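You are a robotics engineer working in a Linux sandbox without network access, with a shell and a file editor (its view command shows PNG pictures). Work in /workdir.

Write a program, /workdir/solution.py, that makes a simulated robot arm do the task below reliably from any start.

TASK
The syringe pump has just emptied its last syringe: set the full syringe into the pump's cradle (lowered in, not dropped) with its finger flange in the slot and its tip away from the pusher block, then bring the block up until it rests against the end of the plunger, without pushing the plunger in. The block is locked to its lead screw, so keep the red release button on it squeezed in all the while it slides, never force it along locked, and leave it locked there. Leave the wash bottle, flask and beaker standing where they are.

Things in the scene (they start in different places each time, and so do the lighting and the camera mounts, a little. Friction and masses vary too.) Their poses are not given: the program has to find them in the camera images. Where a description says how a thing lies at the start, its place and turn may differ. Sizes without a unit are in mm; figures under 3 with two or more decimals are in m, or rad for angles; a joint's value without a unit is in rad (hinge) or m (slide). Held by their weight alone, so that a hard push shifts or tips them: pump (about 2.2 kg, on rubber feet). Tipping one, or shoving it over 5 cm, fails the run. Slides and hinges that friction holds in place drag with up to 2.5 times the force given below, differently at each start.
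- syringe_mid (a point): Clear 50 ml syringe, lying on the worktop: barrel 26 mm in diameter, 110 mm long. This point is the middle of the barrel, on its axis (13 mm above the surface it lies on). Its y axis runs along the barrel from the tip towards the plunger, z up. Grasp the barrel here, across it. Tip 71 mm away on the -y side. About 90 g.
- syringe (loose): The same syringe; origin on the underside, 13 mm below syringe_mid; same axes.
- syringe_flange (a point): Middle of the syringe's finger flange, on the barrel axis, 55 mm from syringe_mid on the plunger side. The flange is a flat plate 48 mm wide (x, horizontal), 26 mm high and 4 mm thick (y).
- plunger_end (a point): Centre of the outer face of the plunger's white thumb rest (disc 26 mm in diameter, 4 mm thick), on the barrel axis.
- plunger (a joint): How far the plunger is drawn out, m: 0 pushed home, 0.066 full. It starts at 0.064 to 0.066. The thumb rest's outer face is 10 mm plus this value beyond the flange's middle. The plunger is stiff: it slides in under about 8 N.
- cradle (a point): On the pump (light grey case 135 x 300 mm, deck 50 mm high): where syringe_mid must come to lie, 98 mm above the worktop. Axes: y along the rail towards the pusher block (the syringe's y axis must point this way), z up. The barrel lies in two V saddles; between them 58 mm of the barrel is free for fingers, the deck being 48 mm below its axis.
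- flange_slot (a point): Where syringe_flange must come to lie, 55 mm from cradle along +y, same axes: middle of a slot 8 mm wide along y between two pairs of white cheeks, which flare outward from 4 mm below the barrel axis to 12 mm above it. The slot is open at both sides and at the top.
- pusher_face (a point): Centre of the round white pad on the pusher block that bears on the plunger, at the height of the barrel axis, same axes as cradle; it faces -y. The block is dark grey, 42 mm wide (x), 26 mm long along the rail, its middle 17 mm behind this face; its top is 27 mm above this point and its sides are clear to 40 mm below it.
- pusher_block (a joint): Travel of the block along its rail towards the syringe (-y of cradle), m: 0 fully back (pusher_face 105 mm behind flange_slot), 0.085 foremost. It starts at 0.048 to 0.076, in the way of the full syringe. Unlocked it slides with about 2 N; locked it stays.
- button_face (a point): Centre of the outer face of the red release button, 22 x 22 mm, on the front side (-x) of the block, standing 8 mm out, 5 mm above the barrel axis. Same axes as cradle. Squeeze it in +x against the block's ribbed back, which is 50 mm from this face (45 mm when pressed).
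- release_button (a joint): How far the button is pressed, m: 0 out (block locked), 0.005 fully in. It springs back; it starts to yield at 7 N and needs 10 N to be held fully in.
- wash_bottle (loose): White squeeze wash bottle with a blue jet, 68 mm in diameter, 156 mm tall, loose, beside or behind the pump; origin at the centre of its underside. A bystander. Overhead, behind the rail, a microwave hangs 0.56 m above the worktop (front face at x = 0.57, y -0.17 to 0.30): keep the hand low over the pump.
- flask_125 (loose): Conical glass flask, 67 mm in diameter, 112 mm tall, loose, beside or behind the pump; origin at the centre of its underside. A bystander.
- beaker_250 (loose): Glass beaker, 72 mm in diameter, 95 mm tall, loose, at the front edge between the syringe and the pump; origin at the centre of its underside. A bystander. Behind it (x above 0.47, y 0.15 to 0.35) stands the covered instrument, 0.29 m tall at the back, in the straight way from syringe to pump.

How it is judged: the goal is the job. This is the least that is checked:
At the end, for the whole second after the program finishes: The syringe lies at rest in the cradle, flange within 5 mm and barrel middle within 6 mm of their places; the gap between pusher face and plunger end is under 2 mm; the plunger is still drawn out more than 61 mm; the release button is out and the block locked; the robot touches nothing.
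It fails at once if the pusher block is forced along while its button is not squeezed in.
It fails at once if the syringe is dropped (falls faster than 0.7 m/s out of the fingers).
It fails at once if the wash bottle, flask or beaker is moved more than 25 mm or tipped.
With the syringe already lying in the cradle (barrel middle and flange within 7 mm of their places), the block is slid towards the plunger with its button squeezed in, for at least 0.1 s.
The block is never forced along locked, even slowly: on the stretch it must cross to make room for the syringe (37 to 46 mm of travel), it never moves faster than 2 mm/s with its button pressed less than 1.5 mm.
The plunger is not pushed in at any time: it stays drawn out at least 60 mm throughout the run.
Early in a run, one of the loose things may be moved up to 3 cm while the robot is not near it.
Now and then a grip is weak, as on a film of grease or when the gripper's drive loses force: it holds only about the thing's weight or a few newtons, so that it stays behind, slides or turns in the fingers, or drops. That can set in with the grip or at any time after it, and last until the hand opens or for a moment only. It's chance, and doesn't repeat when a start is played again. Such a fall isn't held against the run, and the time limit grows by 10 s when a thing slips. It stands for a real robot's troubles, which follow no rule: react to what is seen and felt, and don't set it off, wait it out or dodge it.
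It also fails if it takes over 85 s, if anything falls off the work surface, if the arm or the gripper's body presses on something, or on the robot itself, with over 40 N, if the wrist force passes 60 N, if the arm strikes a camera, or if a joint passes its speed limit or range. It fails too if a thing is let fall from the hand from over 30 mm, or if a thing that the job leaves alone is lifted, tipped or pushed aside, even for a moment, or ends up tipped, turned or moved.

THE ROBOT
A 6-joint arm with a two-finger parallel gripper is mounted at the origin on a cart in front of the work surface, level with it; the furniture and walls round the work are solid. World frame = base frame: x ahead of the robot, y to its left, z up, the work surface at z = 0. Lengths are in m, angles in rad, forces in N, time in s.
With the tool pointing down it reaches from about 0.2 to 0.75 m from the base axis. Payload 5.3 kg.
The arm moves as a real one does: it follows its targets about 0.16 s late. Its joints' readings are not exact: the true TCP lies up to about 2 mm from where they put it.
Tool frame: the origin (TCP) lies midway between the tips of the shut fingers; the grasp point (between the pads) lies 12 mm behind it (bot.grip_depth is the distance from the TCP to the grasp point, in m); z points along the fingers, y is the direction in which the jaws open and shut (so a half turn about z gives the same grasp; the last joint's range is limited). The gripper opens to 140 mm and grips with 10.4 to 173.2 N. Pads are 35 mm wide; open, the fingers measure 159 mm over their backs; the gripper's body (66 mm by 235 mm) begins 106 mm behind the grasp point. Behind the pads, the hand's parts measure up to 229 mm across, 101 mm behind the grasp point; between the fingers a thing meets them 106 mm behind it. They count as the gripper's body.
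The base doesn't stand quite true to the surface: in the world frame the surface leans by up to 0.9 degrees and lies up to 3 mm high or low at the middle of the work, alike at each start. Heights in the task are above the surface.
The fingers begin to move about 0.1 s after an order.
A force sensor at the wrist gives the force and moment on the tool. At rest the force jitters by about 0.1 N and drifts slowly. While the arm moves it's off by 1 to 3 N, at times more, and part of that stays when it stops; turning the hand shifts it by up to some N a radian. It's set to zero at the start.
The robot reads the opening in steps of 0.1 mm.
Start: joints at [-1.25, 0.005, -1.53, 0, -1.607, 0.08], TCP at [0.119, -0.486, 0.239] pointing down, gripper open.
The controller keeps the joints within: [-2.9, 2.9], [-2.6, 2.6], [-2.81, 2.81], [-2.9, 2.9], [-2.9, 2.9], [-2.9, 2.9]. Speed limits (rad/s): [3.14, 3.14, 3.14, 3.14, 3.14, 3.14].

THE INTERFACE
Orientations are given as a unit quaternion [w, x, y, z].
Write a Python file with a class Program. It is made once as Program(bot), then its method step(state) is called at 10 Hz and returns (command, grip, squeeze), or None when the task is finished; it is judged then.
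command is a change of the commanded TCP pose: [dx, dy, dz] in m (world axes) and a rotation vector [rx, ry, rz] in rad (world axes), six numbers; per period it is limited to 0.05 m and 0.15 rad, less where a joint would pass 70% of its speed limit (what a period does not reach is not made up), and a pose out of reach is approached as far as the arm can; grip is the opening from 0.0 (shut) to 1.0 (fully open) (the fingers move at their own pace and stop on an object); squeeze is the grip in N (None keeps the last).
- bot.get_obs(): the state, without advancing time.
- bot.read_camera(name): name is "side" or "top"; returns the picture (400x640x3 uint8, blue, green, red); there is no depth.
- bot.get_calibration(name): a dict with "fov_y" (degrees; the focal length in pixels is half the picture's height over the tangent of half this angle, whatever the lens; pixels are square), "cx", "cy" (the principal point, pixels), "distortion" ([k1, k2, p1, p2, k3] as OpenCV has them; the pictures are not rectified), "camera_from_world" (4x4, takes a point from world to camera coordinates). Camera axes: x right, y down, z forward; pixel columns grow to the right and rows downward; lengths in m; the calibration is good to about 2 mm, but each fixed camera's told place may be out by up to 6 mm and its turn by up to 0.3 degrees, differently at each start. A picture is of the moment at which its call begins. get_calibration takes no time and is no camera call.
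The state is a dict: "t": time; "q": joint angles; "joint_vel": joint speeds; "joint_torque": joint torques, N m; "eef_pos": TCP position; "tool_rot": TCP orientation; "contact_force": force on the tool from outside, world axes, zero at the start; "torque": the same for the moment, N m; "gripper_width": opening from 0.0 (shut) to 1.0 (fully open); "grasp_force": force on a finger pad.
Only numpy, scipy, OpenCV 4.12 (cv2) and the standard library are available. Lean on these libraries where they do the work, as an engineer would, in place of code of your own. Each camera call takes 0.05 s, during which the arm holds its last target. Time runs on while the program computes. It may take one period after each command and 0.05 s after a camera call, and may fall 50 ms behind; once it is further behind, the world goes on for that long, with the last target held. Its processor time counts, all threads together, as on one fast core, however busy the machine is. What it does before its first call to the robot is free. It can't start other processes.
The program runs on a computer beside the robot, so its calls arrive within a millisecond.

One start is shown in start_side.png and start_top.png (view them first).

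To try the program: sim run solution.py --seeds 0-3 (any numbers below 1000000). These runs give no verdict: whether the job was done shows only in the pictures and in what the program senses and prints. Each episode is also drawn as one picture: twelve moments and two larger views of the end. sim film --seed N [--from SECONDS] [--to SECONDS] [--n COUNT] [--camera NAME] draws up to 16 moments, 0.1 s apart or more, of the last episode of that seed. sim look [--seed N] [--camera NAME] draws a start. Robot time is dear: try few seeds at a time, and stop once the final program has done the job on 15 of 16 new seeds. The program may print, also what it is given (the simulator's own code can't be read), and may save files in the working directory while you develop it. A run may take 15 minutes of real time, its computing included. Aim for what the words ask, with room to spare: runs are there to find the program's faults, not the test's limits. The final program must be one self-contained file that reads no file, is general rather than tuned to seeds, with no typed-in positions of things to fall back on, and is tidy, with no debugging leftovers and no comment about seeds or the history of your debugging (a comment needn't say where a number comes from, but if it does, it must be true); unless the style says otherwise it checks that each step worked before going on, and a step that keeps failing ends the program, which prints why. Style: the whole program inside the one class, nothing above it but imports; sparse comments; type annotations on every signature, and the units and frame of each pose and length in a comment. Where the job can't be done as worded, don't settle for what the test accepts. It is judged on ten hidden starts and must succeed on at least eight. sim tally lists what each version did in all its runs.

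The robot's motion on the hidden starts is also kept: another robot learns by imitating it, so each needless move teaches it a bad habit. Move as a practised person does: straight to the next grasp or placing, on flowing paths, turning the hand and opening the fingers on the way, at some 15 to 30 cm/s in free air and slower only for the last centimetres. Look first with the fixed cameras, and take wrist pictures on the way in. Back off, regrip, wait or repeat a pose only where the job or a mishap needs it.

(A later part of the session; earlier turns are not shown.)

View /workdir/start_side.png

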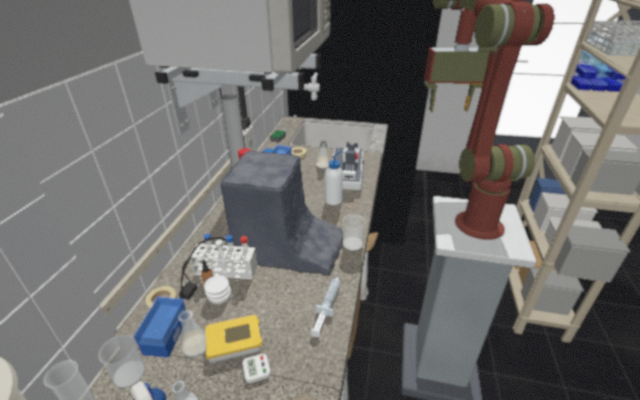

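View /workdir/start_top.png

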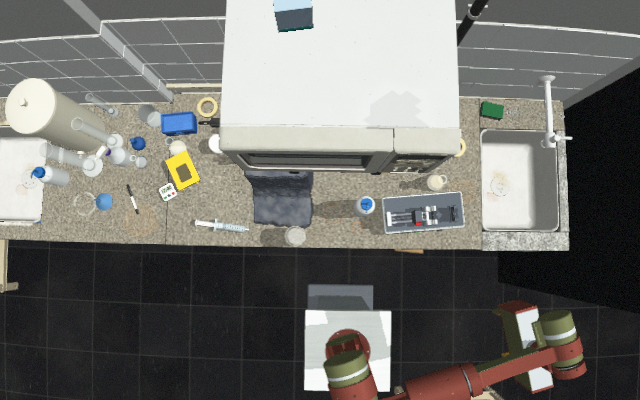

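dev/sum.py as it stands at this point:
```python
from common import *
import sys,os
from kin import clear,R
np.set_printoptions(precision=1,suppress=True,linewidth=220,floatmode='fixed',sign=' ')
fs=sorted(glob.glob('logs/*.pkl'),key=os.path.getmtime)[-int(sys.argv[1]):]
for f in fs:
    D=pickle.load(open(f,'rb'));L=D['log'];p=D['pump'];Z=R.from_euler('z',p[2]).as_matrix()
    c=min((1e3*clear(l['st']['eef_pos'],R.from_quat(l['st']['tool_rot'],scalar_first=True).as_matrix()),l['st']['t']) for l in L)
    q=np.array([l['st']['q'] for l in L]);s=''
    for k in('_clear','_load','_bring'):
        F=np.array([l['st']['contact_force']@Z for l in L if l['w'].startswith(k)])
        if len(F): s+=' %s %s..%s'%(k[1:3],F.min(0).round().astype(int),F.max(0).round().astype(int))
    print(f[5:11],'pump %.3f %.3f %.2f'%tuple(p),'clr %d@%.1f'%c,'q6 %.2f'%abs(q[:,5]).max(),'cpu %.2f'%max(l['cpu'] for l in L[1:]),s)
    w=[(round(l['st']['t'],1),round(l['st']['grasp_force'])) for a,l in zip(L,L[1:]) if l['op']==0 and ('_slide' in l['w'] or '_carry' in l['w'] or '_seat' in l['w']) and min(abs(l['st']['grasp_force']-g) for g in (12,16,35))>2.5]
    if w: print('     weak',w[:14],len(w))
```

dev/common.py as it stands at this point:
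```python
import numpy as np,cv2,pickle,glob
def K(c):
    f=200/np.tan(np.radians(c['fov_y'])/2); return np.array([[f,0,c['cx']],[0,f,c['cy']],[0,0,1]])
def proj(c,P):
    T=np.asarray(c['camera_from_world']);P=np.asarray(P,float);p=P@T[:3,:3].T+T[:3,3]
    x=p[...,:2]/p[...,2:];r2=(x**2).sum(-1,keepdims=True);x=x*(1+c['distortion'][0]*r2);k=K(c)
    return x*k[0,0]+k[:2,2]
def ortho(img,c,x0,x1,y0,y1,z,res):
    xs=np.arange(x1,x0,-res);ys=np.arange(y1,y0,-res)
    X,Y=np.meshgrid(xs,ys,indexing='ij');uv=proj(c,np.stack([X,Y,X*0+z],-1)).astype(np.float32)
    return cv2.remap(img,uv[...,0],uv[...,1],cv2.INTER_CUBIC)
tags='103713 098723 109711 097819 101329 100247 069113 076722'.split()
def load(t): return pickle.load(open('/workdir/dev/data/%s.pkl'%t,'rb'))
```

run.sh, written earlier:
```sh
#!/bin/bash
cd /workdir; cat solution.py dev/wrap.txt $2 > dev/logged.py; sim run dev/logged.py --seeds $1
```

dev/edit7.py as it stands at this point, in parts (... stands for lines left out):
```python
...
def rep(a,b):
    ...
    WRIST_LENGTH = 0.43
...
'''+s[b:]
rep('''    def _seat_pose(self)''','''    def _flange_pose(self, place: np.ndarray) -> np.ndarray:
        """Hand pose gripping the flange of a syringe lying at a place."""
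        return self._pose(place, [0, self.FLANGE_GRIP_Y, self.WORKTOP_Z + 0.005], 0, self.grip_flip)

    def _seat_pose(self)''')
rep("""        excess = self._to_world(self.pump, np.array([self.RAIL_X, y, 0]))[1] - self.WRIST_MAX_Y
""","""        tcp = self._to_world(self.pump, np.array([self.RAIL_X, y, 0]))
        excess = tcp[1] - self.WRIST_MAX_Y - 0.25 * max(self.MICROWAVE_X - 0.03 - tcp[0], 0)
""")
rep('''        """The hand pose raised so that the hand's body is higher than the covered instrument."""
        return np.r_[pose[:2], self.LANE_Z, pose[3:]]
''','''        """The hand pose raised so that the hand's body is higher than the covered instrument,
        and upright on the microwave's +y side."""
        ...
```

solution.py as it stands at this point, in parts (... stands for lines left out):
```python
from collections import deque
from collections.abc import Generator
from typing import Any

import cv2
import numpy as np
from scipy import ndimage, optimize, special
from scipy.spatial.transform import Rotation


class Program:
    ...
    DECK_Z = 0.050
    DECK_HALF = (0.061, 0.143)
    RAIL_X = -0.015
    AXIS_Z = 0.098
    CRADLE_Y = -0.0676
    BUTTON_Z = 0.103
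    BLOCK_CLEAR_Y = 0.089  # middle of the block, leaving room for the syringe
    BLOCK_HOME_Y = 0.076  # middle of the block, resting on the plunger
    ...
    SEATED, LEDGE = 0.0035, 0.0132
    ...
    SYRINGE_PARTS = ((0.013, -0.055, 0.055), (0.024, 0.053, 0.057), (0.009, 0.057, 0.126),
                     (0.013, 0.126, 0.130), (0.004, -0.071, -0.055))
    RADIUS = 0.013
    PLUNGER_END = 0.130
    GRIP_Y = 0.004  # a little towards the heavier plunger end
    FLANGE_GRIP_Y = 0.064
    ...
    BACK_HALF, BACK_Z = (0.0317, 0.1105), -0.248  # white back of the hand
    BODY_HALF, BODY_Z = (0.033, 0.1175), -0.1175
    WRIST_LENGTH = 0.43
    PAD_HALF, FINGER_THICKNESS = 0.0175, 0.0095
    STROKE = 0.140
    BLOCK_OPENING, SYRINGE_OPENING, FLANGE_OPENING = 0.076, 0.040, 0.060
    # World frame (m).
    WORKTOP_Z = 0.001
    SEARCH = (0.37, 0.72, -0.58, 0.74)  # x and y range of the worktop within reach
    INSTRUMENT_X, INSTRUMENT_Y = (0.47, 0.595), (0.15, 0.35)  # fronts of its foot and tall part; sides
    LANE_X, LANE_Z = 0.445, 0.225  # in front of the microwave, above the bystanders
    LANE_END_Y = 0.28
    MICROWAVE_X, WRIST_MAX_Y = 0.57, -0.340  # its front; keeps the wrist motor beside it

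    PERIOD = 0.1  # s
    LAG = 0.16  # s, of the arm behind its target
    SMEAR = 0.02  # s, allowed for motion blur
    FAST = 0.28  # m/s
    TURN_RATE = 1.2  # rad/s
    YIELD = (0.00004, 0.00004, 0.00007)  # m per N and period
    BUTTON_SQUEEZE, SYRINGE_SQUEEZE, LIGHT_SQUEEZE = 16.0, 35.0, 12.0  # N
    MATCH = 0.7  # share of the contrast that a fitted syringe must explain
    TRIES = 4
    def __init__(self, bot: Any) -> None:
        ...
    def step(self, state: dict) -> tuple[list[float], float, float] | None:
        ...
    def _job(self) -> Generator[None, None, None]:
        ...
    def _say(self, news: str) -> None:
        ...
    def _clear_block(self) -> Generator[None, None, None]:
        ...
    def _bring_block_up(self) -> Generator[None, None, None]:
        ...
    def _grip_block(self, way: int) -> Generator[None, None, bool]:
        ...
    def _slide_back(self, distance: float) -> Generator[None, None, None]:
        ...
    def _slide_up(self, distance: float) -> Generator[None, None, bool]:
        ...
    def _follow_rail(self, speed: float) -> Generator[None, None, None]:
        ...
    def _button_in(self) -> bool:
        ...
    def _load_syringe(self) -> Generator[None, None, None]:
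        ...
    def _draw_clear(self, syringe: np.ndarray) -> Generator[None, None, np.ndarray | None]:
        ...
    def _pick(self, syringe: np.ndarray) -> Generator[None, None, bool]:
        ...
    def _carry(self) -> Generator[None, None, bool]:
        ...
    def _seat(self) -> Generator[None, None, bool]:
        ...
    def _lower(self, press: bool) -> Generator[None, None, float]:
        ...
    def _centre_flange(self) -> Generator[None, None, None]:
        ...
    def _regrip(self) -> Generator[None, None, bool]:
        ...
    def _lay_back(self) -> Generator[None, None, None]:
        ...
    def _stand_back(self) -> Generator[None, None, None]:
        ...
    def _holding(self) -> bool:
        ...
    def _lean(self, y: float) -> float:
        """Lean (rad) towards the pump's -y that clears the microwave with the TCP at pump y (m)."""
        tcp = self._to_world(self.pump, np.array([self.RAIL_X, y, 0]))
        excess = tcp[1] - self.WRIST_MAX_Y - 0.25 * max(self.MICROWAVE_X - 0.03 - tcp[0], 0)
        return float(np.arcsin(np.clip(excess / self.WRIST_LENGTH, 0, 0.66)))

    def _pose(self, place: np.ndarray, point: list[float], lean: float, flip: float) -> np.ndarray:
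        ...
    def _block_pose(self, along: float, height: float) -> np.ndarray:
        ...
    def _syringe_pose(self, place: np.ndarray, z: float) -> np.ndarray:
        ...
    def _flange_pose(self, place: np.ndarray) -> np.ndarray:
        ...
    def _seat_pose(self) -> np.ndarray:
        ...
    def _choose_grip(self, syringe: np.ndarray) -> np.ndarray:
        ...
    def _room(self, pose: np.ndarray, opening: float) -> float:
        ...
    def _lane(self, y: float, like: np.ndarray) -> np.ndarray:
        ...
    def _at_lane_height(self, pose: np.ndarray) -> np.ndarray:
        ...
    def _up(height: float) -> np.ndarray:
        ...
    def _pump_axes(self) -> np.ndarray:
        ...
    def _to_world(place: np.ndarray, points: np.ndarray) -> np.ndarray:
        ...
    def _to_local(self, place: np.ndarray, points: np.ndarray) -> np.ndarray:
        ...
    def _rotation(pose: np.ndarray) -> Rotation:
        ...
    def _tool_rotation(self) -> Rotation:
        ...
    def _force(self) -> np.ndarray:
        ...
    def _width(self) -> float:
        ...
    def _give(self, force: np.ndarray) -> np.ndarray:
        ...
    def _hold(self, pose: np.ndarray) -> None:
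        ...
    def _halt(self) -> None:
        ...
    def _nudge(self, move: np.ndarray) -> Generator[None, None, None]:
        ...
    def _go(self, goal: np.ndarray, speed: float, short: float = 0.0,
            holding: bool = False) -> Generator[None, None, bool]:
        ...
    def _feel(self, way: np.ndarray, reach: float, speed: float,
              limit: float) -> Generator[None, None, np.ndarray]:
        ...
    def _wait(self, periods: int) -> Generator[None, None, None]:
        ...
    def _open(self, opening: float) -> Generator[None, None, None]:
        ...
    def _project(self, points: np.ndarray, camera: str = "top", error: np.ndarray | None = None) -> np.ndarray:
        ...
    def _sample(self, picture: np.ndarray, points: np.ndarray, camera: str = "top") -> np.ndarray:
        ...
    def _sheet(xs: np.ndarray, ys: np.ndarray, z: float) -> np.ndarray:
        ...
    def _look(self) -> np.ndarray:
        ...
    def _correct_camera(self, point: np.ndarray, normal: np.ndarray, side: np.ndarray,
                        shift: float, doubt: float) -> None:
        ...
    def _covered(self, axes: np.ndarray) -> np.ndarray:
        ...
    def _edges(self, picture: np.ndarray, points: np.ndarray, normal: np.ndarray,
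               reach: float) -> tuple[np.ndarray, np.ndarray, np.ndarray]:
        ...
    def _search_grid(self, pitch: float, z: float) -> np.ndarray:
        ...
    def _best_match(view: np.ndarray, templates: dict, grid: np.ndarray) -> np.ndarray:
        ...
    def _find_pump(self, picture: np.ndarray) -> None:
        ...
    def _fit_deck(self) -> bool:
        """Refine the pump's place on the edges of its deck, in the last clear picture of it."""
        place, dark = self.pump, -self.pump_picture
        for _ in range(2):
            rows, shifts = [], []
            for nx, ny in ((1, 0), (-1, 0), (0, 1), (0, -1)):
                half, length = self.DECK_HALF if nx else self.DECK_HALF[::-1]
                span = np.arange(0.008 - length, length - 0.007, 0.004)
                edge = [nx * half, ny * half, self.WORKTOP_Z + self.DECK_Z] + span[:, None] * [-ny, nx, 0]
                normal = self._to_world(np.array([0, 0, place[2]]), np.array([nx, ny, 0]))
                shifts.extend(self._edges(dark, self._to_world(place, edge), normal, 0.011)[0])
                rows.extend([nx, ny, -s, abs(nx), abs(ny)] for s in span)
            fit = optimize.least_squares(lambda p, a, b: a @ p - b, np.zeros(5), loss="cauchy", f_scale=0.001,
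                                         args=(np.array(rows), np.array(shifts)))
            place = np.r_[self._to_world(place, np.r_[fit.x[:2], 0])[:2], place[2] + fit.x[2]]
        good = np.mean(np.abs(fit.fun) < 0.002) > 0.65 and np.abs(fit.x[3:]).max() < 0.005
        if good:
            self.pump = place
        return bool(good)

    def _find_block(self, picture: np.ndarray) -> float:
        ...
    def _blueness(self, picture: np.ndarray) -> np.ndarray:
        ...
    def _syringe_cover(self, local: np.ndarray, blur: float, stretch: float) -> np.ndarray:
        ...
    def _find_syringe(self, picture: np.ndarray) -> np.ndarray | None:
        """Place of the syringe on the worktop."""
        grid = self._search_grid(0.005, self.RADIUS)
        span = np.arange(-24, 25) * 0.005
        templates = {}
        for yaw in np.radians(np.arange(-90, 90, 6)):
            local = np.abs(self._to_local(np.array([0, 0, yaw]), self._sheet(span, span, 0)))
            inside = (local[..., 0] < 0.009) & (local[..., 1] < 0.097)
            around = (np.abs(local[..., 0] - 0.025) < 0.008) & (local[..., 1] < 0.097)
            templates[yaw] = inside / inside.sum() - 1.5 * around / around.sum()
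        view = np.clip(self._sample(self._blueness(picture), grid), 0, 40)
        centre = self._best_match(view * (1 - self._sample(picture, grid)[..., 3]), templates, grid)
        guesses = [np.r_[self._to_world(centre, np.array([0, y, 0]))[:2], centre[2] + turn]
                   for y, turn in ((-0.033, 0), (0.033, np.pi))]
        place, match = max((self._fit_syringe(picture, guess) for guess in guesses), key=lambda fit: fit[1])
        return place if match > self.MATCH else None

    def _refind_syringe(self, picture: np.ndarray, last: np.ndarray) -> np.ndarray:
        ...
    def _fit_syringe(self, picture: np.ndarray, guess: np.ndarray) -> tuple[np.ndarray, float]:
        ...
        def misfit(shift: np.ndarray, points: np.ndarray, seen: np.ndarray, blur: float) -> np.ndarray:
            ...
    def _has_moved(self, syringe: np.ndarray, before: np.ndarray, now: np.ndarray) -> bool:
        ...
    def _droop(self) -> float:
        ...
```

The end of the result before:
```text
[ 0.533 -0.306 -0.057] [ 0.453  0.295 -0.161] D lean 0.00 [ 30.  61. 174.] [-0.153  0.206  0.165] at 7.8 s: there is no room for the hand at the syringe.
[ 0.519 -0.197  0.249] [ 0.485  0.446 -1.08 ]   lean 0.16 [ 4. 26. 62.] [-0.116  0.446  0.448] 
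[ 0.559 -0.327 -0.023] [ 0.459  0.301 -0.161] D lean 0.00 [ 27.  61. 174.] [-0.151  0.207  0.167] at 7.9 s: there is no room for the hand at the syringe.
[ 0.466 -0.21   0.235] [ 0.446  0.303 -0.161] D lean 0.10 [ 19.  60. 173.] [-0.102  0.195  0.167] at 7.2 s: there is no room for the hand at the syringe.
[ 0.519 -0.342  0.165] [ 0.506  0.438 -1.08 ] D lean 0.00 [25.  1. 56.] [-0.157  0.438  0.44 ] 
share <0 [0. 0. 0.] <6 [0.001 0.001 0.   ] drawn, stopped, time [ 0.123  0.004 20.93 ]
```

```bash
cd /workdir/dev; cat > mc2.py <<'E'
import sys;sys.argv=['',0]
exec(open('mc.py').read().split('rng=')[0].replace("        t+=.1","        t+=.1\n        if V and res[-1][0]<.02:print(round(t,1),pose,res[-1][0],file=sys.stderr)"))
V=1
run(np.array([.519,-.197,.249]),np.array([.485,.446,-1.08]))
V=0
for pump in ([.58,-.16,.24],[.58,-.16,-.07],[.52,-.16,.25],[.46,-.16,.25],[.5,-.25,.25],[.54,-.3,.25],[.5,-.3,0]):
  print(pump,[ (int(r[0][0]*1e3),round(r[1][0],2)) for r in (run(np.array(pump),np.array(s)) for s in ([.485,.446,-1.08],[.45,.45,-.3],[.52,.45,.5]))])
E
python3 mc2.py
```

```text
[0.58, -0.16, 0.24] [(8, np.float64(-0.21)), (8, np.float64(-0.21)), (8, np.float64(-0.21))]
[0.58, -0.16, -0.07] [(19, np.float64(-0.21)), (19, np.float64(-0.21)), (19, np.float64(-0.21))]
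[0.52, -0.16, 0.25] [(6, np.float64(-0.09)), (6, np.float64(-0.09)), (6, np.float64(-0.09))]
[0.46, -0.16, 0.25] [(15, np.float64(-0.19)), (15, np.float64(-0.19)), (15, np.float64(-0.19))]
[0.5, -0.25, 0.25] [(14, np.float64(-0.13)), (14, np.float64(-0.18)), (14, np.float64(-0.13))]
[0.54, -0.3, 0.25] [(20, np.float64(-0.16)), (22, np.float64(-0.15)), (20, np.float64(-0.16))]
[0.5, -0.3, 0] [(24, np.float64(-0.15)), (25, np.float64(-0.27)), (24, np.float64(-0.15))]
5.8 [ 0.478 -0.106  0.125  0.249  0.498  0.127] 0.015651884296043438
5.9 [ 0.477 -0.106  0.141  0.249  0.498  0.122] 0.012226854172352107
6.0 [ 0.474 -0.105  0.159  0.249  0.498  0.109] 0.008485894627125122
6.1 [ 0.468 -0.103  0.176  0.249  0.498  0.088] 0.01224771729091231
6.2 [ 0.461 -0.099  0.193  0.262  0.494  0.062] 0.014229343291858383
6.3 [ 0.455 -0.09   0.206  0.296  0.485  0.038] 0.01493114068137584
6.4 [ 0.45  -0.076  0.215  0.353  0.469  0.02 ] 0.01498488231544136
14.1 [ 0.456 -0.221  0.215  3.361  0.153  0.006] 0.01787517528548358
14.2 [ 0.466 -0.232  0.206  3.375  0.155  0.011] 0.019938490289971772
14.4 [ 0.488 -0.246  0.186  3.386  0.156  0.023] 0.01911555747681467
14.5 [ 0.499 -0.252  0.176  3.388  0.156  0.028] 0.01828310623428357
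14.6 [ 0.507 -0.256  0.166  3.389  0.156  0.033] 0.01782047105634739
14.7 [ 0.513 -0.258  0.158  3.39   0.156  0.036] 0.017764177212819185
14.8 [ 0.516 -0.26   0.15   3.39   0.156  0.038] 0.018254153966282296
14.9 [ 0.518 -0.26   0.142  3.39   0.156  0.039] 0.01843522572622945
15.0 [ 0.519 -0.261  0.136  3.39   0.156  0.039] 0.01864865686236953
15.1 [ 0.519 -0.261  0.129  3.391  0.156  0.039] 0.018813046456808008
15.2 [ 0.52  -0.261  0.124  3.391  0.156  0.04 ] 0.01967972926479182
15.3 [ 0.52  -0.261  0.118  3.391  0.156  0.04 ] 0.0197691675869078
16.3 [ 0.52  -0.261  0.118  3.391  0.156  0.04 ] 0.01980854142569477
16.4 [ 0.519 -0.258  0.129  3.391  0.163  0.041] 0.018732050695540705
16.5 [ 0.517 -0.25   0.139  3.391  0.18   0.046] 0.018013003147176396
16.6 [ 0.513 -0.237  0.147  3.391  0.209  0.053] 0.016840149843919516
16.7 [ 0.508 -0.217  0.152  3.391  0.251  0.064] 0.015204372730657256
16.8 [ 0.502 -0.194  0.155  3.391  0.3    0.076] 0.012838559426451512
16.9 [ 0.495 -0.169  0.158  3.391  0.352  0.09 ] 0.010033983886078133
17.0 [ 0.489 -0.147  0.159  3.391  0.4    0.102] 0.007495426512244309
17.1 [ 0.484 -0.128  0.156  3.391  0.439  0.112] 0.005587019772327225
17.2 [ 0.481 -0.115  0.151  3.391  0.466  0.119] 0.004393614754664471
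17.3 [ 0.479 -0.109  0.142  3.391  0.481  0.122] 0.008402821867473416
17.4 [ 0.478 -0.105  0.131  3.391  0.489  0.124] 0.011635363273119622
17.5 [ 0.478 -0.103  0.121  3.391  0.493  0.125] 0.014173086977963953
17.6 [ 0.477 -0.102  0.112  3.391  0.495  0.126] 0.016794930930618276
```

```bash
cd /workdir; python3 - <<'E'
s=open('/workdir/solution.py').read()
def rep(a,b):
    global s
    assert s.count(a)==1,a
    s=s.replace(a,b)
rep("""    MICROWAVE_X, WRIST_MAX_Y = 0.57, -0.340  # its front; keeps the wrist motor beside it
""","""    WRIST_MAX_Y = -0.343  # keeps the wrist motor beside the microwave
""")
rep("""        tcp = self._to_world(self.pump, np.array([self.RAIL_X, y, 0]))
        excess = tcp[1] - self.WRIST_MAX_Y - 0.25 * max(self.MICROWAVE_X - 0.03 - tcp[0], 0)
""","""        excess = self._to_world(self.pump, np.array([self.RAIL_X, y, 0]))[1] - self.WRIST_MAX_Y
""")
open('/workdir/solution.py','w').write(s)
E
cd dev; python3 mc2.py 2>/dev/null; python3 mc.py 700 | tail -30
```

```text
[0.58, -0.16, 0.24] [(11, np.float64(-0.21)), (11, np.float64(-0.21)), (11, np.float64(-0.21))]
[0.58, -0.16, -0.07] [(23, np.float64(-0.21)), (23, np.float64(-0.21)), (23, np.float64(-0.21))]
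[0.52, -0.16, 0.25] [(17, np.float64(-0.18)), (17, np.float64(-0.18)), (15, np.float64(-0.03))]
[0.46, -0.16, 0.25] [(22, np.float64(-0.18)), (22, np.float64(-0.18)), (22, np.float64(-0.18))]
[0.5, -0.25, 0.25] [(19, np.float64(-0.12)), (21, np.float64(-0.26)), (19, np.float64(-0.12))]
[0.54, -0.3, 0.25] [(20, np.float64(-0.16)), (22, np.float64(-0.15)), (20, np.float64(-0.16))]
[0.5, -0.3, 0] [(24, np.float64(-0.15)), (25, np.float64(-0.27)), (24, np.float64(-0.15))]
[ 0.533 -0.306 -0.057] [ 0.453  0.295 -0.161] D lean 0.00 [ 30.  61. 174.] [-0.153  0.206  0.165] at 7.8 s: there is no room for the hand at the syringe.
[ 0.559 -0.327 -0.023] [ 0.459  0.301 -0.161] D lean 0.00 [ 27.  61. 174.] [-0.151  0.207  0.167] at 7.9 s: there is no room for the hand at the syringe.
[ 0.466 -0.21   0.235] [ 0.446  0.303 -0.161] D lean 0.15 [ 23.  60. 172.] [-0.073  0.195  0.167] at 7.2 s: there is no room for the hand at the syringe.
[ 0.519 -0.342  0.165] [ 0.506  0.438 -1.08 ] D lean 0.00 [25.  1. 56.] [-0.157  0.438  0.44 ] 
share <0 [0. 0. 0.] <6 [0.    0.001 0.   ] drawn, stopped, time [ 0.13   0.004 20.962]
```

```bash
cd /workdir; sed -e 's/s.n < 3/s.n < 4/; s/> 0.12/> 0.08/' dev/inj1.txt > dev/inj4.txt; dev/run.sh 56 dev/inj4.txt; dev/run.sh 44,41; cd dev; python3 sum.py 3
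```

```text
seed 56: ran (43.65 s, 0.1 s of it while the program computed)
  peaks (forces smoothed over 0.04 s; joint_speed as a share of its limit): {'wrist_N': 11.88, 'joint_speed': 0.29}
  printed:
    tag 090008
    droop [ 6. 11. 12. 11. 17. 46. 49. 51. 51. 51. 48. 44. 32. 20. 15. 13. 14. 17.
     17. 15.]
    13.0 s: the syringe has swung down in the fingers; laying it back.
    22.1 s: the syringe is not in the hand; looking for it.
    droop [18. 22. 21. 22. 21. 15.  5.  2.  1.  1.  2.  2.  2.  2.  3.  5.  7.  9.
      8.  4.]
    droop [15. 17. 17. 15. 13. 11. 10.  9.  8.  7.  6.  6.  5.  5.  5.  5.  6.  6.
      7.  7.]
    seat 0.0005088479528063683 [-1.0359634   1.20771877 10.56490488]
    home True 0.07475000000000001
    42.4 s: the syringe is loaded and the block is locked against the plunger.
seed 56 drawn, picture: /workdir/pics/film_52_56.png
1 run
seed 44: ran (24.95 s, 0.05 s of it while the program computed)
  peaks (forces smoothed over 0.04 s; joint_speed as a share of its limit): {'wrist_N': 9.02, 'joint_speed': 0.28}
  printed:
    tag 107405
    droop [60. 59. 54. 49. 44. 40. 36. 34. 32. 31. 31. 31. 32. 32. 34. 36. 39. 43.
     48. 53.]
    droop [18. 18. 16. 14. 12. 10.  9.  8.  7.  6.  5.  4.  4.  4.  4.  4.  4.  5.
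      5.  5.]
    seat 0.0015971080362739837 [-3.41599955 -1.13075753  4.32857635]
    home True 0.07575
    23.6 s: the syringe is loaded and the block is locked against the plunger.
seed 41: ran (29.4 s)
  peaks (forces smoothed over 0.04 s; joint_speed as a share of its limit): {'wrist_N': 18.91, 'joint_speed': 0.37}
  printed:
    tag 088974
    droop [60. 58. 54. 50. 46. 44. 42. 40. 39. 38. 39. 38. 38. 37. 34. 31. 28. 26.
     26. 24.]
    droop [48. 54. 54. 46. 38. 32. 27. 23. 20. 18. 16. 15. 14. 14. 13. 14. 15. 16.
     18. 20.]
    seat 0.02297713416058496 [ 0.06919933 -0.11983047  4.14739642]
    15.7 s: the syringe touches early; easing it down flat.
    seat 0.00503470704127755 [-5.54470651 -1.66625014 14.10456626]
    17.2 s: the flange may not be in its slot; feeling for it.
    walls [-0.01625041 -0.05959621  0.10251052] [-0.01533347 -0.06371901  0.10363932]
    seat 0.0048077903074277145 [-2.84895501 -2.01957342 13.52643797]
    home True 0.0755
    28.1 s: the syringe is loaded and the block is locked against the plunger.
seed 41 drawn, picture: /workdir/pics/film_54_41.png
seed 44 drawn, picture: /workdir/pics/film_54_44.png
2 run
090008 pump 0.562 -0.251 0.16 clr 21@37.0 q6 2.26 cpu 0.08  cl [-8 -3 -6]..[ 6  2  4] lo [-3 -2 -4]..[  2   4  12] br [-9  0 -5]..[ 4  7  3]
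     weak [(12.3, 1), (12.4, 1), (12.5, 0)] 3
088974 pump 0.519 -0.207 0.20 clr 21@23.4 q6 2.43 cpu 0.07  cl [-8 -4 -5]..[ 6  1  4] lo [-7 -7 -6]..[  2   5  18] br [-11  -2  -2]..[ 1  5  4]
     weak [(12.8, 20)] 1
107405 pump 0.517 -0.271 0.24 clr 23@18.4 q6 2.22 cpu 0.08  cl [-7 -3 -4]..[ 6  1  3] lo [-5 -4 -4]..[ 2  2  6] br [-9 -1 -7]..[ 5  5  5]
```

```bash
cd /workdir; cp solution.py dev/sol_v12.py; python3 - <<'E'
import re
s=open('/workdir/solution.py').read()
def rep(a,b):
    global s
    assert s.count(a)==1,a
    s=s.replace(a,b)
s=re.sub(r' *print\("(home|seat|walls|droop|clear)".*\n','',s)
rep("from collections.abc import Generator\n","from collections.abc import Generator\nfrom operator import itemgetter\n")
rep("key=lambda fit: fit[1]","key=itemgetter(1)")
rep('''        place, dark = self.pump, -self.pump_picture
''','''        place, dark = self.pump, -self.pump_picture

        def misfit(change: np.ndarray, rows: np.ndarray, shifts: np.ndarray) -> np.ndarray:
            return rows @ change - shifts

''')
rep('''optimize.least_squares(lambda p, a, b: a @ p - b, np.zeros(5)''','''optimize.least_squares(misfit, np.zeros(5)''')
open('/workdir/solution.py','w').write(s)
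E
grep -n "print\|lambda" solution.py; python3 -m pyflakes solution.py 2>&1 | head; awk 'length>115' solution.py; sed -n 1,335p solution.py
```

```text
91:            print(f"Stopped at {state['t']:.1f} s: {reason}.")
111:        print(f"{self.state['t']:.1f} s: {news}.")
from collections import deque
from collections.abc import Generator
from operator import itemgetter
from typing import Any

import cv2
import numpy as np
from scipy import ndimage, optimize, special
from scipy.spatial.transform import Rotation


class Program:
    """Draws the pusher block back, lays the syringe in the cradle and brings the block up.

    Lengths are in m, angles in rad, forces in N, in the world frame unless said otherwise.
    A place is [x, y, yaw] of a thing. A hand pose is [x, y, z, yaw, tilt_x, tilt_y] of the TCP:
    pointing down with the jaws along x, turned by yaw, then tilted by that rotation vector.
    Methods that move are generators, yielding once per period.
    """

    # Pump frame (m): origin on the worktop under the middle of the deck, axes as the cradle's.
    DECK_Z = 0.050
    DECK_HALF = (0.061, 0.143)
    RAIL_X = -0.015
    AXIS_Z = 0.098
    CRADLE_Y = -0.0676
    BUTTON_Z = 0.103
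    BLOCK_CLEAR_Y = 0.089  # middle of the block, leaving room for the syringe
    BLOCK_HOME_Y = 0.076  # middle of the block, resting on the plunger
    # Heights (m) of the hand above its seat pose: syringe in the saddles, flange on a cheek's ledge.
    SEATED, LEDGE = 0.0035, 0.0132
    # Syringe frame (m), origin at syringe_mid. Parts seen from above: half width, from y, to y.
    SYRINGE_PARTS = ((0.013, -0.055, 0.055), (0.024, 0.053, 0.057), (0.009, 0.057, 0.126),
                     (0.013, 0.126, 0.130), (0.004, -0.071, -0.055))
    RADIUS = 0.013
    PLUNGER_END = 0.130
    GRIP_Y = 0.004  # a little towards the heavier plunger end
    FLANGE_GRIP_Y = 0.064
    # Tool frame (m).
    BACK_HALF, BACK_Z = (0.0317, 0.1105), -0.248  # white back of the hand
    BODY_HALF, BODY_Z = (0.033, 0.1175), -0.1175
    WRIST_LENGTH = 0.43
    PAD_HALF, FINGER_THICKNESS = 0.0175, 0.0095
    STROKE = 0.140
    BLOCK_OPENING, SYRINGE_OPENING, FLANGE_OPENING = 0.076, 0.040, 0.060
    # World frame (m).
    WORKTOP_Z = 0.001
    SEARCH = (0.37, 0.72, -0.58, 0.74)  # x and y range of the worktop within reach
    INSTRUMENT_X, INSTRUMENT_Y = (0.47, 0.595), (0.15, 0.35)  # fronts of its foot and tall part; sides
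    LANE_X, LANE_Z = 0.445, 0.225  # in front of the microwave, above the bystanders
    LANE_END_Y = 0.28
    WRIST_MAX_Y = -0.343  # keeps the wrist motor beside the microwave

    PERIOD = 0.1  # s
    LAG = 0.16  # s, of the arm behind its target
    SMEAR = 0.02  # s, allowed for motion blur
    FAST = 0.28  # m/s
    TURN_RATE = 1.2  # rad/s
    YIELD = (0.00004, 0.00004, 0.00007)  # m per N and period
    BUTTON_SQUEEZE, SYRINGE_SQUEEZE, LIGHT_SQUEEZE = 16.0, 35.0, 12.0  # N
    MATCH = 0.7  # share of the contrast that a fitted syringe must explain
    TRIES = 4

    def __init__(self, bot: Any) -> None:
        self.bot = bot
        self.state: dict = {}
        self.sent = np.zeros(6)  # hand pose last commanded
        self.trail: deque = deque(maxlen=4)  # hand poses whose mean is commanded
        self.opening = self.STROKE  # m
        self.squeeze = self.BUTTON_SQUEEZE  # N
        self.zero = np.zeros(3)  # wrist force (N) before the present contact
        self.drags: deque = deque([5.0], maxlen=9)  # latest forces (N) that slid the block
        self.calibration: dict = {}
        self.camera_error = np.zeros(6)  # top camera's frame: rotation vector (rad), shift (m)
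        self.camera_cov = np.diag([0.003] * 3 + [0.0035] * 3) ** 2
        self.pump_picture = self.syringe_picture = self.backdrop = np.zeros(0)
        self.pump = np.zeros(3)  # place
        self.block_y = 0.0  # m, pump frame
        self.picked_from = np.zeros(3)  # place of the syringe
        self.grip_flip = self.grip_lean = 0.0  # rad, of the hand against the syringe
        self.grip_shift = 0.0  # m, of the hand along the syringe's y, beyond GRIP_Y
        self.script = self._job()

    def step(self, state: dict) -> tuple[list[float], float, float] | None:
        self.state = state
        try:
            next(self.script)
        except StopIteration:
            return None
        except RuntimeError as reason:
            print(f"Stopped at {state['t']:.1f} s: {reason}.")
            return None
        pose = np.mean(self.trail, axis=0)
        turn = self._rotation(pose) * self._rotation(self.sent).inv()
        command = [*(pose[:3] - self.sent[:3]), *turn.as_rotvec()]
        self.sent = pose
        return command, self.opening / self.STROKE, self.squeeze

    def _job(self) -> Generator[None, None, None]:
        self.calibration = {name: self.bot.get_calibration(name) for name in ("top", "side")}
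        jaws = self._tool_rotation().apply([0, -1, 0])
        self.sent = np.r_[self.state["eef_pos"], np.arctan2(jaws[1], jaws[0]), 0, 0]
        self._hold(self.sent)
        self.backdrop = self.bot.read_camera("side")
        yield from self._clear_block()
        yield from self._load_syringe()
        yield from self._bring_block_up()
        self._say("the syringe is loaded and the block is locked against the plunger")

    def _say(self, news: str) -> None:
        print(f"{self.state['t']:.1f} s: {news}.")

    # ---- The block ----

    def _clear_block(self) -> Generator[None, None, None]:
        self.opening = self.BLOCK_OPENING
        self._find_pump(self._look())
        self.block_y = self._find_block(self.pump_picture)
        yield from self._go(self._block_pose(-0.009, 0.07), self.FAST, short=0.2)
        self._find_pump(self._look())
        self.block_y = self._find_block(self.pump_picture)
        for _ in range(self.TRIES):
            if (yield from self._grip_block(1)):
                yield from self._slide_back(self.BLOCK_CLEAR_Y - self.block_y)
            yield from self._open(self.BLOCK_OPENING)
            self.syringe_picture = self._look()
            self.block_y = self._find_block(self.syringe_picture)
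            if self.block_y > self.BLOCK_CLEAR_Y - 0.004:
                return
            self._say("the block is not far enough back")
        raise RuntimeError("the block will not slide back")

    def _bring_block_up(self) -> Generator[None, None, None]:
        yield from self._go(self.trail[-1] + self._up(0.06), 0.18)
        self.opening = self.BLOCK_OPENING
        for _ in range(self.TRIES):
            touched = False
            if (yield from self._grip_block(-1)):
                touched = yield from self._slide_up(self.block_y - self.BLOCK_HOME_Y)
            yield from self._open(self.BLOCK_OPENING)
            self.block_y = self._find_block(self._look())
            if self.block_y < self.BLOCK_HOME_Y - 0.006:
                raise RuntimeError("the block has met no plunger")
            if touched and self.block_y < self.BLOCK_HOME_Y + 0.005:
                yield from self._go(self.trail[-1] + self._up(0.06), 0.15)
                yield from self._wait(4)
                return
            self._say("the block is not yet against the plunger")
        raise RuntimeError("the block does not come to rest against the plunger")

    def _grip_block(self, way: int) -> Generator[None, None, bool]:
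        """Squeeze the release button; returns whether it is in.

        The hand arrives moving the way (+1, -1 along the rail) that it will slide. That takes up
        the joints' friction, which would otherwise strain the block against its rail.
        """
        if self.trail[-1][2] > 0.125:
            yield from self._go(self._block_pose(-way * 0.009, 0.07), self.FAST)
            yield from self._go(self._block_pose(-way * 0.009, 0.03), 0.15)
            self._look()
            self._fit_deck()
        yield from self._go(self._block_pose(-way * 0.009, 0), 0.12)
        yield from self._go(self._block_pose(way * 0.003, 0), 0.03)
        self.opening, self.squeeze = 0.058, self.BUTTON_SQUEEZE
        yield from self._wait(4)
        self.zero = self._force()
        for opening in (0.052, 0.050, 0.048, 0.046, 0.044, 0.040, 0.0, 0.0, 0.0, 0.0, 0.0, 0.0):
            self.opening = opening
            yield from self._follow_rail(0)
            if opening == 0 and self._button_in():
                return True
        return False

    def _slide_back(self, distance: float) -> Generator[None, None, None]:
        """Slide the gripped block back by distance (m), stopping at once if the button comes out."""
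        along, start = self._pump_axes()[1], self.state["eef_pos"]
        speed = 0.0
        for _ in range(40):
            gone = (self.state["eef_pos"] - start) @ along
            drag = (self.zero - self._force()) @ along
            if gone > distance - 0.001 or drag > 12 or not self._button_in():
                break
            if gone > 0.002:
                self.drags.append(drag)
            speed = np.clip(2.2 * (distance - gone), 0.012, min(speed + 0.02, 0.06))
            yield from self._follow_rail(speed)
        self._halt()

    def _slide_up(self, distance: float) -> Generator[None, None, bool]:
        """Slide the gripped block to the plunger, about distance (m) away; returns whether it was felt."""
        along, start = self._pump_axes()[1], self.state["eef_pos"]
        felt = 0
        for _ in range(80):
            gone = (start - self.state["eef_pos"]) @ along
            drag = (self._force() - self.zero) @ along
            felt = felt + 1 if drag > np.median(self.drags) + 2 else 0
            if felt > 1 or gone > distance + 0.008 or not self._button_in():
                break
            if felt:
                self._halt()
                yield
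                continue
            if gone > 0.001:
                self.drags.append(drag)
            yield from self._follow_rail(-np.clip(1.5 * (distance - 0.004 - gone), 0.0035, 0.015))
        self._halt()
        return felt > 1 and self._button_in()

    def _follow_rail(self, speed: float) -> Generator[None, None, None]:
        """Move for a period at speed (m/s) along the rail, giving way to forces across it."""
        along = self._pump_axes()[1]
        force = self._force() - self.zero
        yield from self._nudge(along * speed * self.PERIOD + self._give(force - along * (force @ along)))

    def _button_in(self) -> bool:
        return 0.0435 < self._width() < 0.0458 and self.state["grasp_force"] > 11

    # ---- The syringe ----

    def _load_syringe(self) -> Generator[None, None, None]:
        syringe = self._find_syringe(self.syringe_picture)
        if syringe is None:
            raise RuntimeError("the syringe is not to be seen")
        yield from self._go(self.trail[-1] + self._up(0.075), 0.22)
        yield from self._go(self._lane(self.trail[-1][1] + 0.01, self.trail[-1]), self.FAST)
        syringe = self._choose_grip(syringe)
        self.opening = self.SYRINGE_OPENING
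        yield from self._go(self._lane(self.LANE_END_Y, self._flange_pose(syringe)), self.FAST, short=0.12)
        syringe = self._refind_syringe(self._look(), syringe)
        yield from self._go(self._lane(self.LANE_END_Y, self._flange_pose(syringe)), self.FAST)
        for _ in range(self.TRIES):
            room = self._room(self._syringe_pose(syringe, 0), self.SYRINGE_OPENING)
            if room < 0.009 and self._room(self._flange_pose(syringe), self.FLANGE_OPENING) > max(room, 0.003):
                self._say("the syringe lies too close to the instrument; drawing it clear")
                syringe = yield from self._draw_clear(syringe)
            elif room < 0.002:
                raise RuntimeError("there is no room for the hand at the syringe")
            picked = syringe is not None and (yield from self._pick(syringe))
            if picked and (yield from self._carry()) and (yield from self._seat()):
                return
            self._say("the syringe is not in the hand; looking for it")
            yield from self._stand_back()
            self.syringe_picture = self._look()
            self._find_pump(self.syringe_picture)
            syringe = self._find_syringe(self.syringe_picture)
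            if syringe is None or (syringe[0] > self.LANE_X + 0.05 and syringe[1] < self.INSTRUMENT_Y[1]):
                raise RuntimeError("the syringe does not lie where it can be picked up")
            syringe = self._choose_grip(syringe)
        raise RuntimeError("the syringe keeps slipping")

    def _draw_clear(self, syringe: np.ndarray) -> Generator[None, None, np.ndarray | None]:
        """Slide the syringe by its flange along its axis, away from the covered instrument;
        returns its new place if it is seen there."""
        clear = syringe
        while self._room(self._syringe_pose(clear, 0), self.SYRINGE_OPENING) < 0.018:
            clear = np.r_[self._to_world(clear, np.array([0, 0.005, 0]))[:2], clear[2]]
        grip, end = self._flange_pose(syringe), self._flange_pose(clear)
        self.opening, self.squeeze = self.FLANGE_OPENING, self.LIGHT_SQUEEZE
        yield from self._go(self._at_lane_height(grip), self.FAST)
        yield from self._go(grip + self._up(0.09), self.FAST)
        yield from self._go(grip + self._up(0.025), 0.18)
        yield from self._go(grip, 0.06)
        yield from self._wait(4)
        self.opening = 0.044
        yield from self._wait(3)
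        yield from self._go(grip + self._up(0.008), 0.04)
        yield from self._go(end + self._up(0.008), 0.08)
        yield from self._go(end + self._up(0.002), 0.04)
        yield from self._wait(4)
        self.opening = self.FLANGE_OPENING
        yield from self._wait(2)
        yield from self._go(end + self._up(0.10), 0.2)
        yield from self._wait(3)
        self.opening = self.SYRINGE_OPENING
        self.syringe_picture = self._look()
        place, match = self._fit_syringe(self.syringe_picture, clear)
        return place if match > self.MATCH and np.linalg.norm((place - clear)[:2]) < 0.007 else None

    def _pick(self, syringe: np.ndarray) -> Generator[None, None, bool]:
        """Grip the syringe lying at a place; returns whether it is held."""
        lie = self.WORKTOP_Z + self.RADIUS
        self.squeeze = self.SYRINGE_SQUEEZE
        if self.trail[-1][2] > 0.15:
            yield from self._go(self._at_lane_height(self._syringe_pose(syringe, lie)), self.FAST)
        yield from self._go(self._syringe_pose(syringe, lie + 0.09), self.FAST)
        self.pump_picture = self._look()
        if self._has_moved(syringe, self.syringe_picture, self.pump_picture):
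            return False
        syringe = self._fit_syringe(self.syringe_picture, syringe)[0]
        grip = self._syringe_pose(syringe, lie)
        yield from self._go(grip + self._up(0.02), 0.18)
        yield from self._go(grip, 0.06)
        yield from self._wait(4)
        self.opening = 0.0
        yield from self._wait(3)
        if not self._holding():
            return False
        self._look()
        self.backdrop = np.maximum(self.backdrop, self.bot.read_camera("side"))
        self.picked_from = self._fit_syringe(self.syringe_picture, syringe)[0]
        self.grip_shift = (self._to_local(self.picked_from, self.state["eef_pos"])[1]
                           - self._to_local(syringe, grip[:3])[1])
        return True

    def _carry(self) -> Generator[None, None, bool]:
        """Bring the syringe over the cradle; returns whether it is still held."""
        self._find_pump(self.pump_picture)
        lifted, seat = self._at_lane_height(self.trail[-1]), self._seat_pose()
        if not (yield from self._go(lifted, self.FAST, holding=True)):
            return False
        joining = self._lane(min(lifted[1], self.LANE_END_Y), 0.75 * lifted + 0.25 * seat)
        for via in (joining, self._lane(seat[1] + 0.03, seat)):
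            if not (yield from self._go(via, self.FAST, holding=True)):
                return False
            if self._droop() > 0.5:
                self._say("the syringe has swung down in the fingers; laying it back")
                yield from self._lay_back()
                return False
        return (yield from self._go(seat + self._up(0.065), 0.2, holding=True))

    def _seat(self) -> Generator[None, None, bool]:
        """Lower the syringe into the cradle and let go; returns whether it is there."""
        yield from self._go(self._seat_pose() + self._up(0.044), 0.07)
        self._look()
        self._fit_deck()
        yield from self._go(self._seat_pose() + self._up(0.032), 0.06)
        height = yield from self._lower(press=False)
        on_cheek = self.LEDGE - 0.0015 < height < self.LEDGE + 0.006
        if self._holding() and height > self.SEATED and not on_cheek:
            self._say("the syringe touches early; easing it down flat")
            height = yield from self._lower(press=True)
        if not self._holding() or height < -self.SEATED:
            self._say("the syringe has slipped over the cradle; gripping it again")
            if not (yield from self._regrip()):
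                return False
```

```bash
cd /workdir; sim run solution.py --seeds 100-107
```

```text
seed 100: ran (27.17 s, 0.07 s of it while the program computed)
  peaks (forces smoothed over 0.04 s; joint_speed as a share of its limit): {'wrist_N': 11.45, 'joint_speed': 0.28}
  printed:
    25.9 s: the syringe is loaded and the block is locked against the plunger.
seed 101: ran (24.97 s, 0.07 s of it while the program computed)
  peaks (forces smoothed over 0.04 s; joint_speed as a share of its limit): {'wrist_N': 10.53, 'joint_speed': 0.32}
  printed:
    23.7 s: the syringe is loaded and the block is locked against the plunger.
seed 102: ran (26.65 s, 0.05 s of it while the program computed)
  peaks (forces smoothed over 0.04 s; joint_speed as a share of its limit): {'wrist_N': 9.97, 'joint_speed': 0.25}
  printed:
    25.4 s: the syringe is loaded and the block is locked against the plunger.
seed 103: ran (26.77 s, 0.07 s of it while the program computed)
  peaks (forces smoothed over 0.04 s; joint_speed as a share of its limit): {'wrist_N': 10.46, 'joint_speed': 0.33}
  printed:
    25.5 s: the syringe is loaded and the block is locked against the plunger.
seed 104: ran (25.7 s)
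  peaks (forces smoothed over 0.04 s; joint_speed as a share of its limit): {'wrist_N': 11.29, 'joint_speed': 0.26}
  printed:
    24.4 s: the syringe is loaded and the block is locked against the plunger.
seed 105: ran (1.4 s)
  peaks (forces smoothed over 0.04 s; joint_speed as a share of its limit): {'wrist_N': 0.06, 'joint_speed': 0.0}
  printed:
    Stopped at 0.0 s: the pump is not to be seen.
seed 106: ran (25.05 s, 0.05 s of it while the program computed)
  peaks (forces smoothed over 0.04 s; joint_speed as a share of its limit): {'wrist_N': 10.11, 'joint_speed': 0.33}
  printed:
    23.8 s: the syringe is loaded and the block is locked against the plunger.
seed 107: ran (24.1 s)
  peaks (forces smoothed over 0.04 s; joint_speed as a share of its limit): {'wrist_N': 9.47, 'joint_speed': 0.39}
  printed:
    22.8 s: the syringe is loaded and the block is locked against the plunger.
seed 100 drawn, picture: /workdir/pics/film_62_100.png
seed 101 drawn, picture: /workdir/pics/film_62_101.png
seed 102 drawn, picture: /workdir/pics/film_62_102.png
seed 103 drawn, picture: /workdir/pics/film_62_103.png
seed 104 drawn, picture: /workdir/pics/film_62_104.png
seed 106 drawn, picture: /workdir/pics/film_62_106.png
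seed 107 drawn, picture: /workdir/pics/film_62_107.png
8 run
```

```bash
cd /workdir; dev/run.sh 105; cd dev; cat > d5.py <<'E'
from common import *
import sys,os;sys.path.insert(0,'..')
import solution
from solution import Program
np.set_printoptions(precision=1,suppress=True,linewidth=220)
f=sorted(glob.glob('logs/*.pkl'),key=os.path.getmtime)[-1];print(f)
D=pickle.load(open(f,'rb'));x=[x for x in D['pics'] if x[0]=='top'][0]
ls=solution.optimize.least_squares
def spy(*a,**k):
    r=ls(*a,**k);print(r.x*1e3,np.mean(abs(r.fun)<.002),r.fun*1e3);return r
solution.optimize.least_squares=spy
p=Program(None);p.calibration=D['cal'];p.camera_error=x[3]
pic=np.dstack([x[2].astype(np.float32),np.zeros((400,640),np.float32)])
try:p._find_pump(pic)
except Exception as e:print(e)
print(p.pump*1e3)
g=p._to_world(p.pump,p._sheet(np.arange(.14,-.14,-.0004),np.arange(.25,-.25,-.0004),.051))
cv2.imwrite('a.png',np.vstack([p._sample(x[2],g),cv2.resize(x[2],(1250,781))]))
E
python3 d5.py
```

View /workdir/dev/a.png

```text
seed 105: ran (1.4 s)
  peaks (forces smoothed over 0.04 s; joint_speed as a share of its limit): {'wrist_N': 0.06, 'joint_speed': 0.0}
  printed:
    Stopped at 0.0 s: the pump is not to be seen.
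    tag 133331
1 run
logs/133331.pkl
[  1.3   0.3 -10.4  -2.1   0.3] 0.5736842105263158 [  0.4   0.4   0.3   0.3   0.3   0.3   0.2   0.1  -0.   -0.   -0.1  -0.1  -0.2  -0.3  -0.4  -0.4  -0.5  -0.6  -0.7  -0.8  -0.8  -0.8  -0.9  -0.9  -1.   -0.9  -0.5  -0.    0.1   0.    0.    0.1   0.1   0.3   0.3   0.7
   1.    1.    0.9   0.8   0.7   0.7   0.7   0.6   0.5   0.4   0.3   0.2   0.1   0.1  -0.   -0.   -0.1  -0.3  -0.4  -0.4  -0.5  -0.6  -0.5  -0.4  -0.5  -0.3   0.    0.1   0.1   0.1   0.8   0.9 -12.2  -1.4  -2.2   2.9
   1.4   1.2  -1.    1.2  -6.3   4.4  -3.1   3.7   4.7   4.6   3.5   2.1  -1.1   2.5   4.2   4.5   4.9   5.    3.6  -8.   -8.2  -7.6  -2.8  -0.8   4.7   4.6  -1.    0.1   0.3  -1.2  -4.6  -4.7  -4.8  -9.    1.7   1.4
  -3.3  -4.7  -1.9   0.1   2.    1.3   4.7   4.9   0.7 -11.2 -11.2   0.6  -0.6  -0.8  -2.2  -2.9   5.7   5.2   5.9  -2.2  -3.   -0.5  -0.3  -3.3   6.4   6.2   4.6  -8.    6.3   7.5   6.3   2.7   8.5   5.6   8.1   5.4
  -0.   -4.2  -0.1   5.6   6.9  -0.1   0.3  -1.9  -2.6   7.2   7.4  -3.1  -7.8  -3.8  -1.1   2.    1.3  -0.8  -4.8  -5.6  -5.4  -5.4  -5.3  -3.3  -2.5  -2.5  -2.5  -2.5  -2.6  -2.5  -1.6  -0.5   0.2   0.3   0.3   0.3
   0.3   1.4   1.1   3.    3.2   3.2   3.1   2.9   2.9  -7.1]
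[ 0.7  0.  -0.8 -2.8  0.4] 0.5473684210526316 [  0.3   0.3   0.2   0.2   0.2   0.2   0.1   0.   -0.1  -0.1  -0.1  -0.2  -0.2  -0.3  -0.4  -0.5  -0.6  -0.6  -0.7  -0.8  -0.8  -0.8  -0.9  -1.   -1.   -0.9  -0.6  -0.1   0.1   0.   -0.    0.1   0.1   0.2   0.2   0.6
   1.    1.    1.    0.8   0.7   0.7   0.7   0.6   0.6   0.4   0.3   0.2   0.2   0.1   0.1   0.   -0.   -0.2  -0.3  -0.4  -0.4  -0.5  -0.5  -0.3  -0.4  -0.2   0.1   0.2   0.2   0.2   0.9   1.    1.6 -11.2   4.3   2.4
   0.6  -0.3  -0.1   5.7   5.4   4.1   4.9   5.1   5.4   4.8   4.5   2.6  -2.    1.    3.2   4.4   4.9   5.1   2.1   4.5  -9.5  -9.5  -5.4  -2.1   4.4   4.2  -2.3  -1.1  -0.3  -1.7  -5.8  -6.1  -6.  -10.1   0.5   0.2
  -2.9  -6.3  -3.5  -1.9   2.1  -0.1   3.3   3.5  -0.6   0.1   1.9  -0.6  -1.3  -1.9  -3.2  -4.1   5.5   4.1   4.5  -3.3  -4.   -2.3  -1.8  -4.5   5.1   5.    3.5  -9.4   4.6   6.9   7.    3.1   3.1   8.9   5.7  -8.1
  -7.3  -0.6  -1.2   0.1   5.9  -1.3  -7.1   3.   -2.2  -2.6   7.2   7.7  10.1  -9.4  -3.    0.5   2.    0.3  -1.7  -5.7  -5.5  -5.5  -5.4  -3.4  -2.6  -2.5  -2.5  -2.5  -2.6  -2.5  -1.7  -0.6   0.2   0.3   0.3   0.3
   0.3   1.4   1.    3.    3.2   3.3   3.1   2.9   2.8  -6.9]
the pump is not to be seen
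[614. 136.   0.]
```

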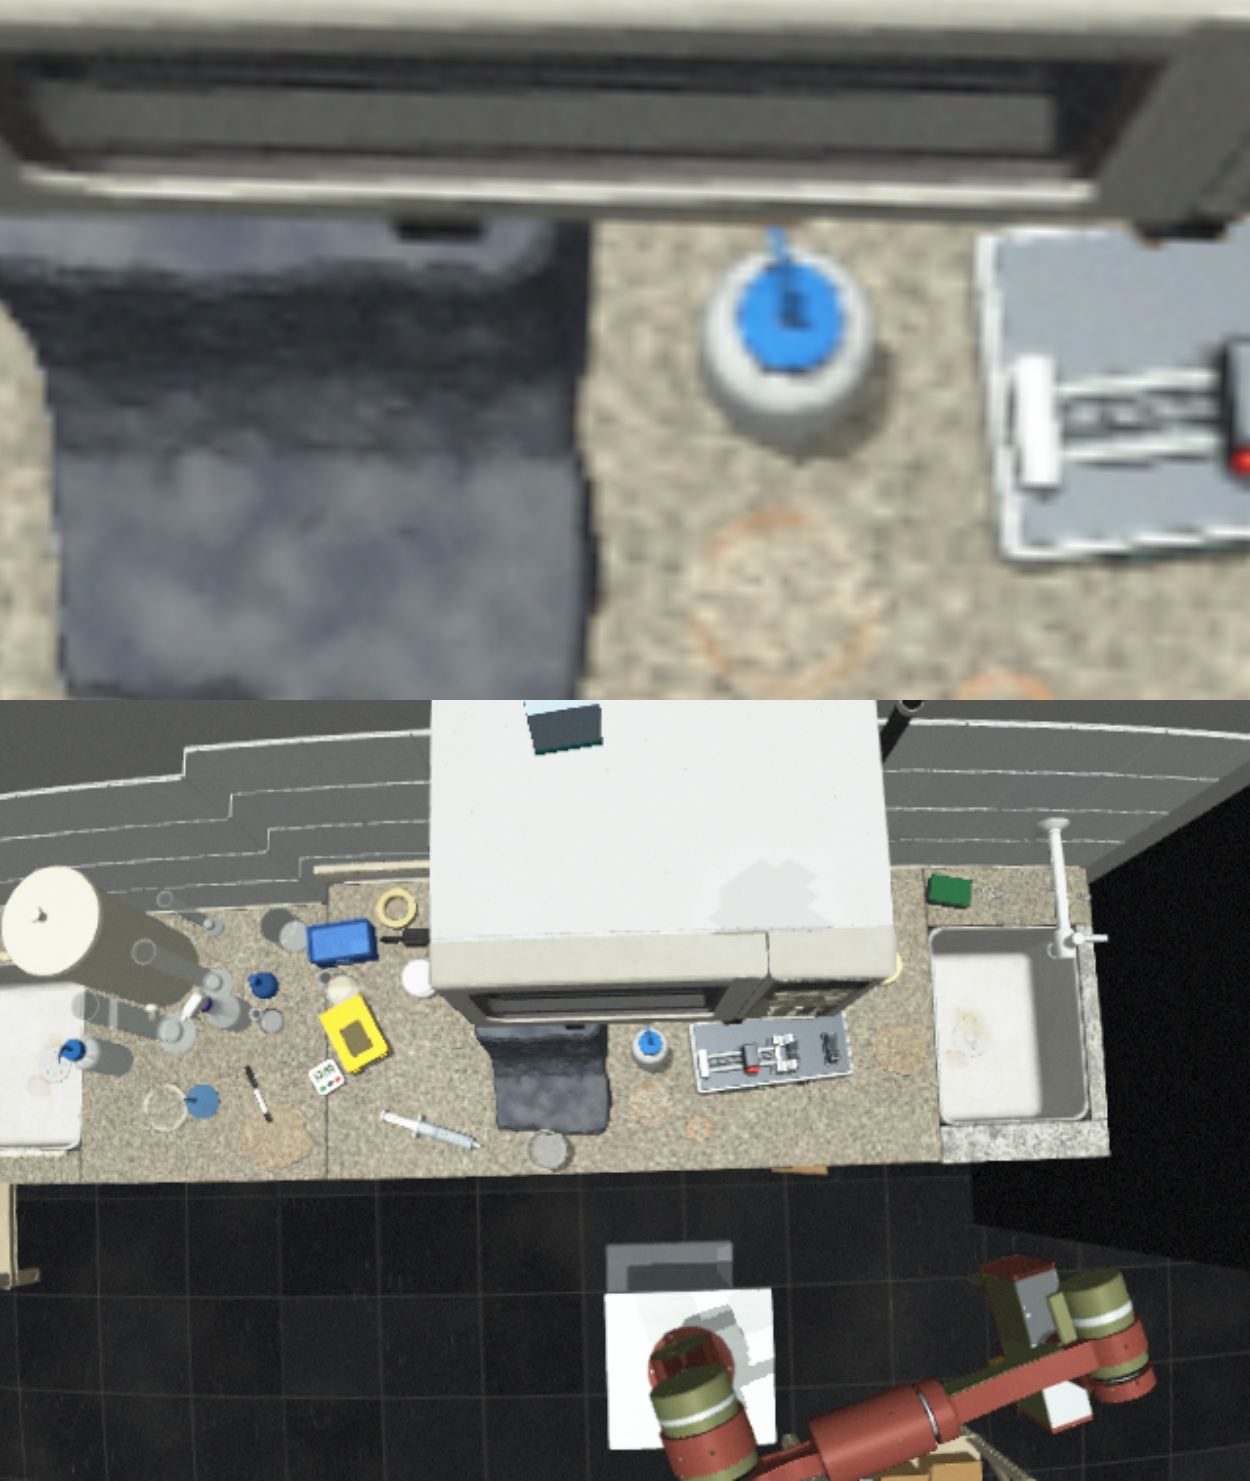

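```bash
cd /workdir; time (for s in $(seq 200 279); do f=$(sim look --seed $s --camera top | grep -o '/workdir[^ ]*png'); cp $f dev/looks/$s.png; done); python3 -c "
import cv2;print(cv2.imread('/workdir/dev/looks/200.png').shape, cv2.imread('/workdir/dev/looks/21.png').shape)"; md5sum dev/looks/20[0-3].png
```

```text
(400, 640, 3) (400, 640, 3)
3a26eb2387fec001ab11e26d9d9402f6  dev/looks/200.png
f1e342c12a94fec7e9308baf0fd9e5bf  dev/looks/201.png
45016e9584659ecd73c4246b6651e29d  dev/looks/202.png
42aaae1d52eb94ebb300fd6551dd35fd  dev/looks/203.png

real	2m57.244s
user	0m1.939s
sys	0m0.520s
```

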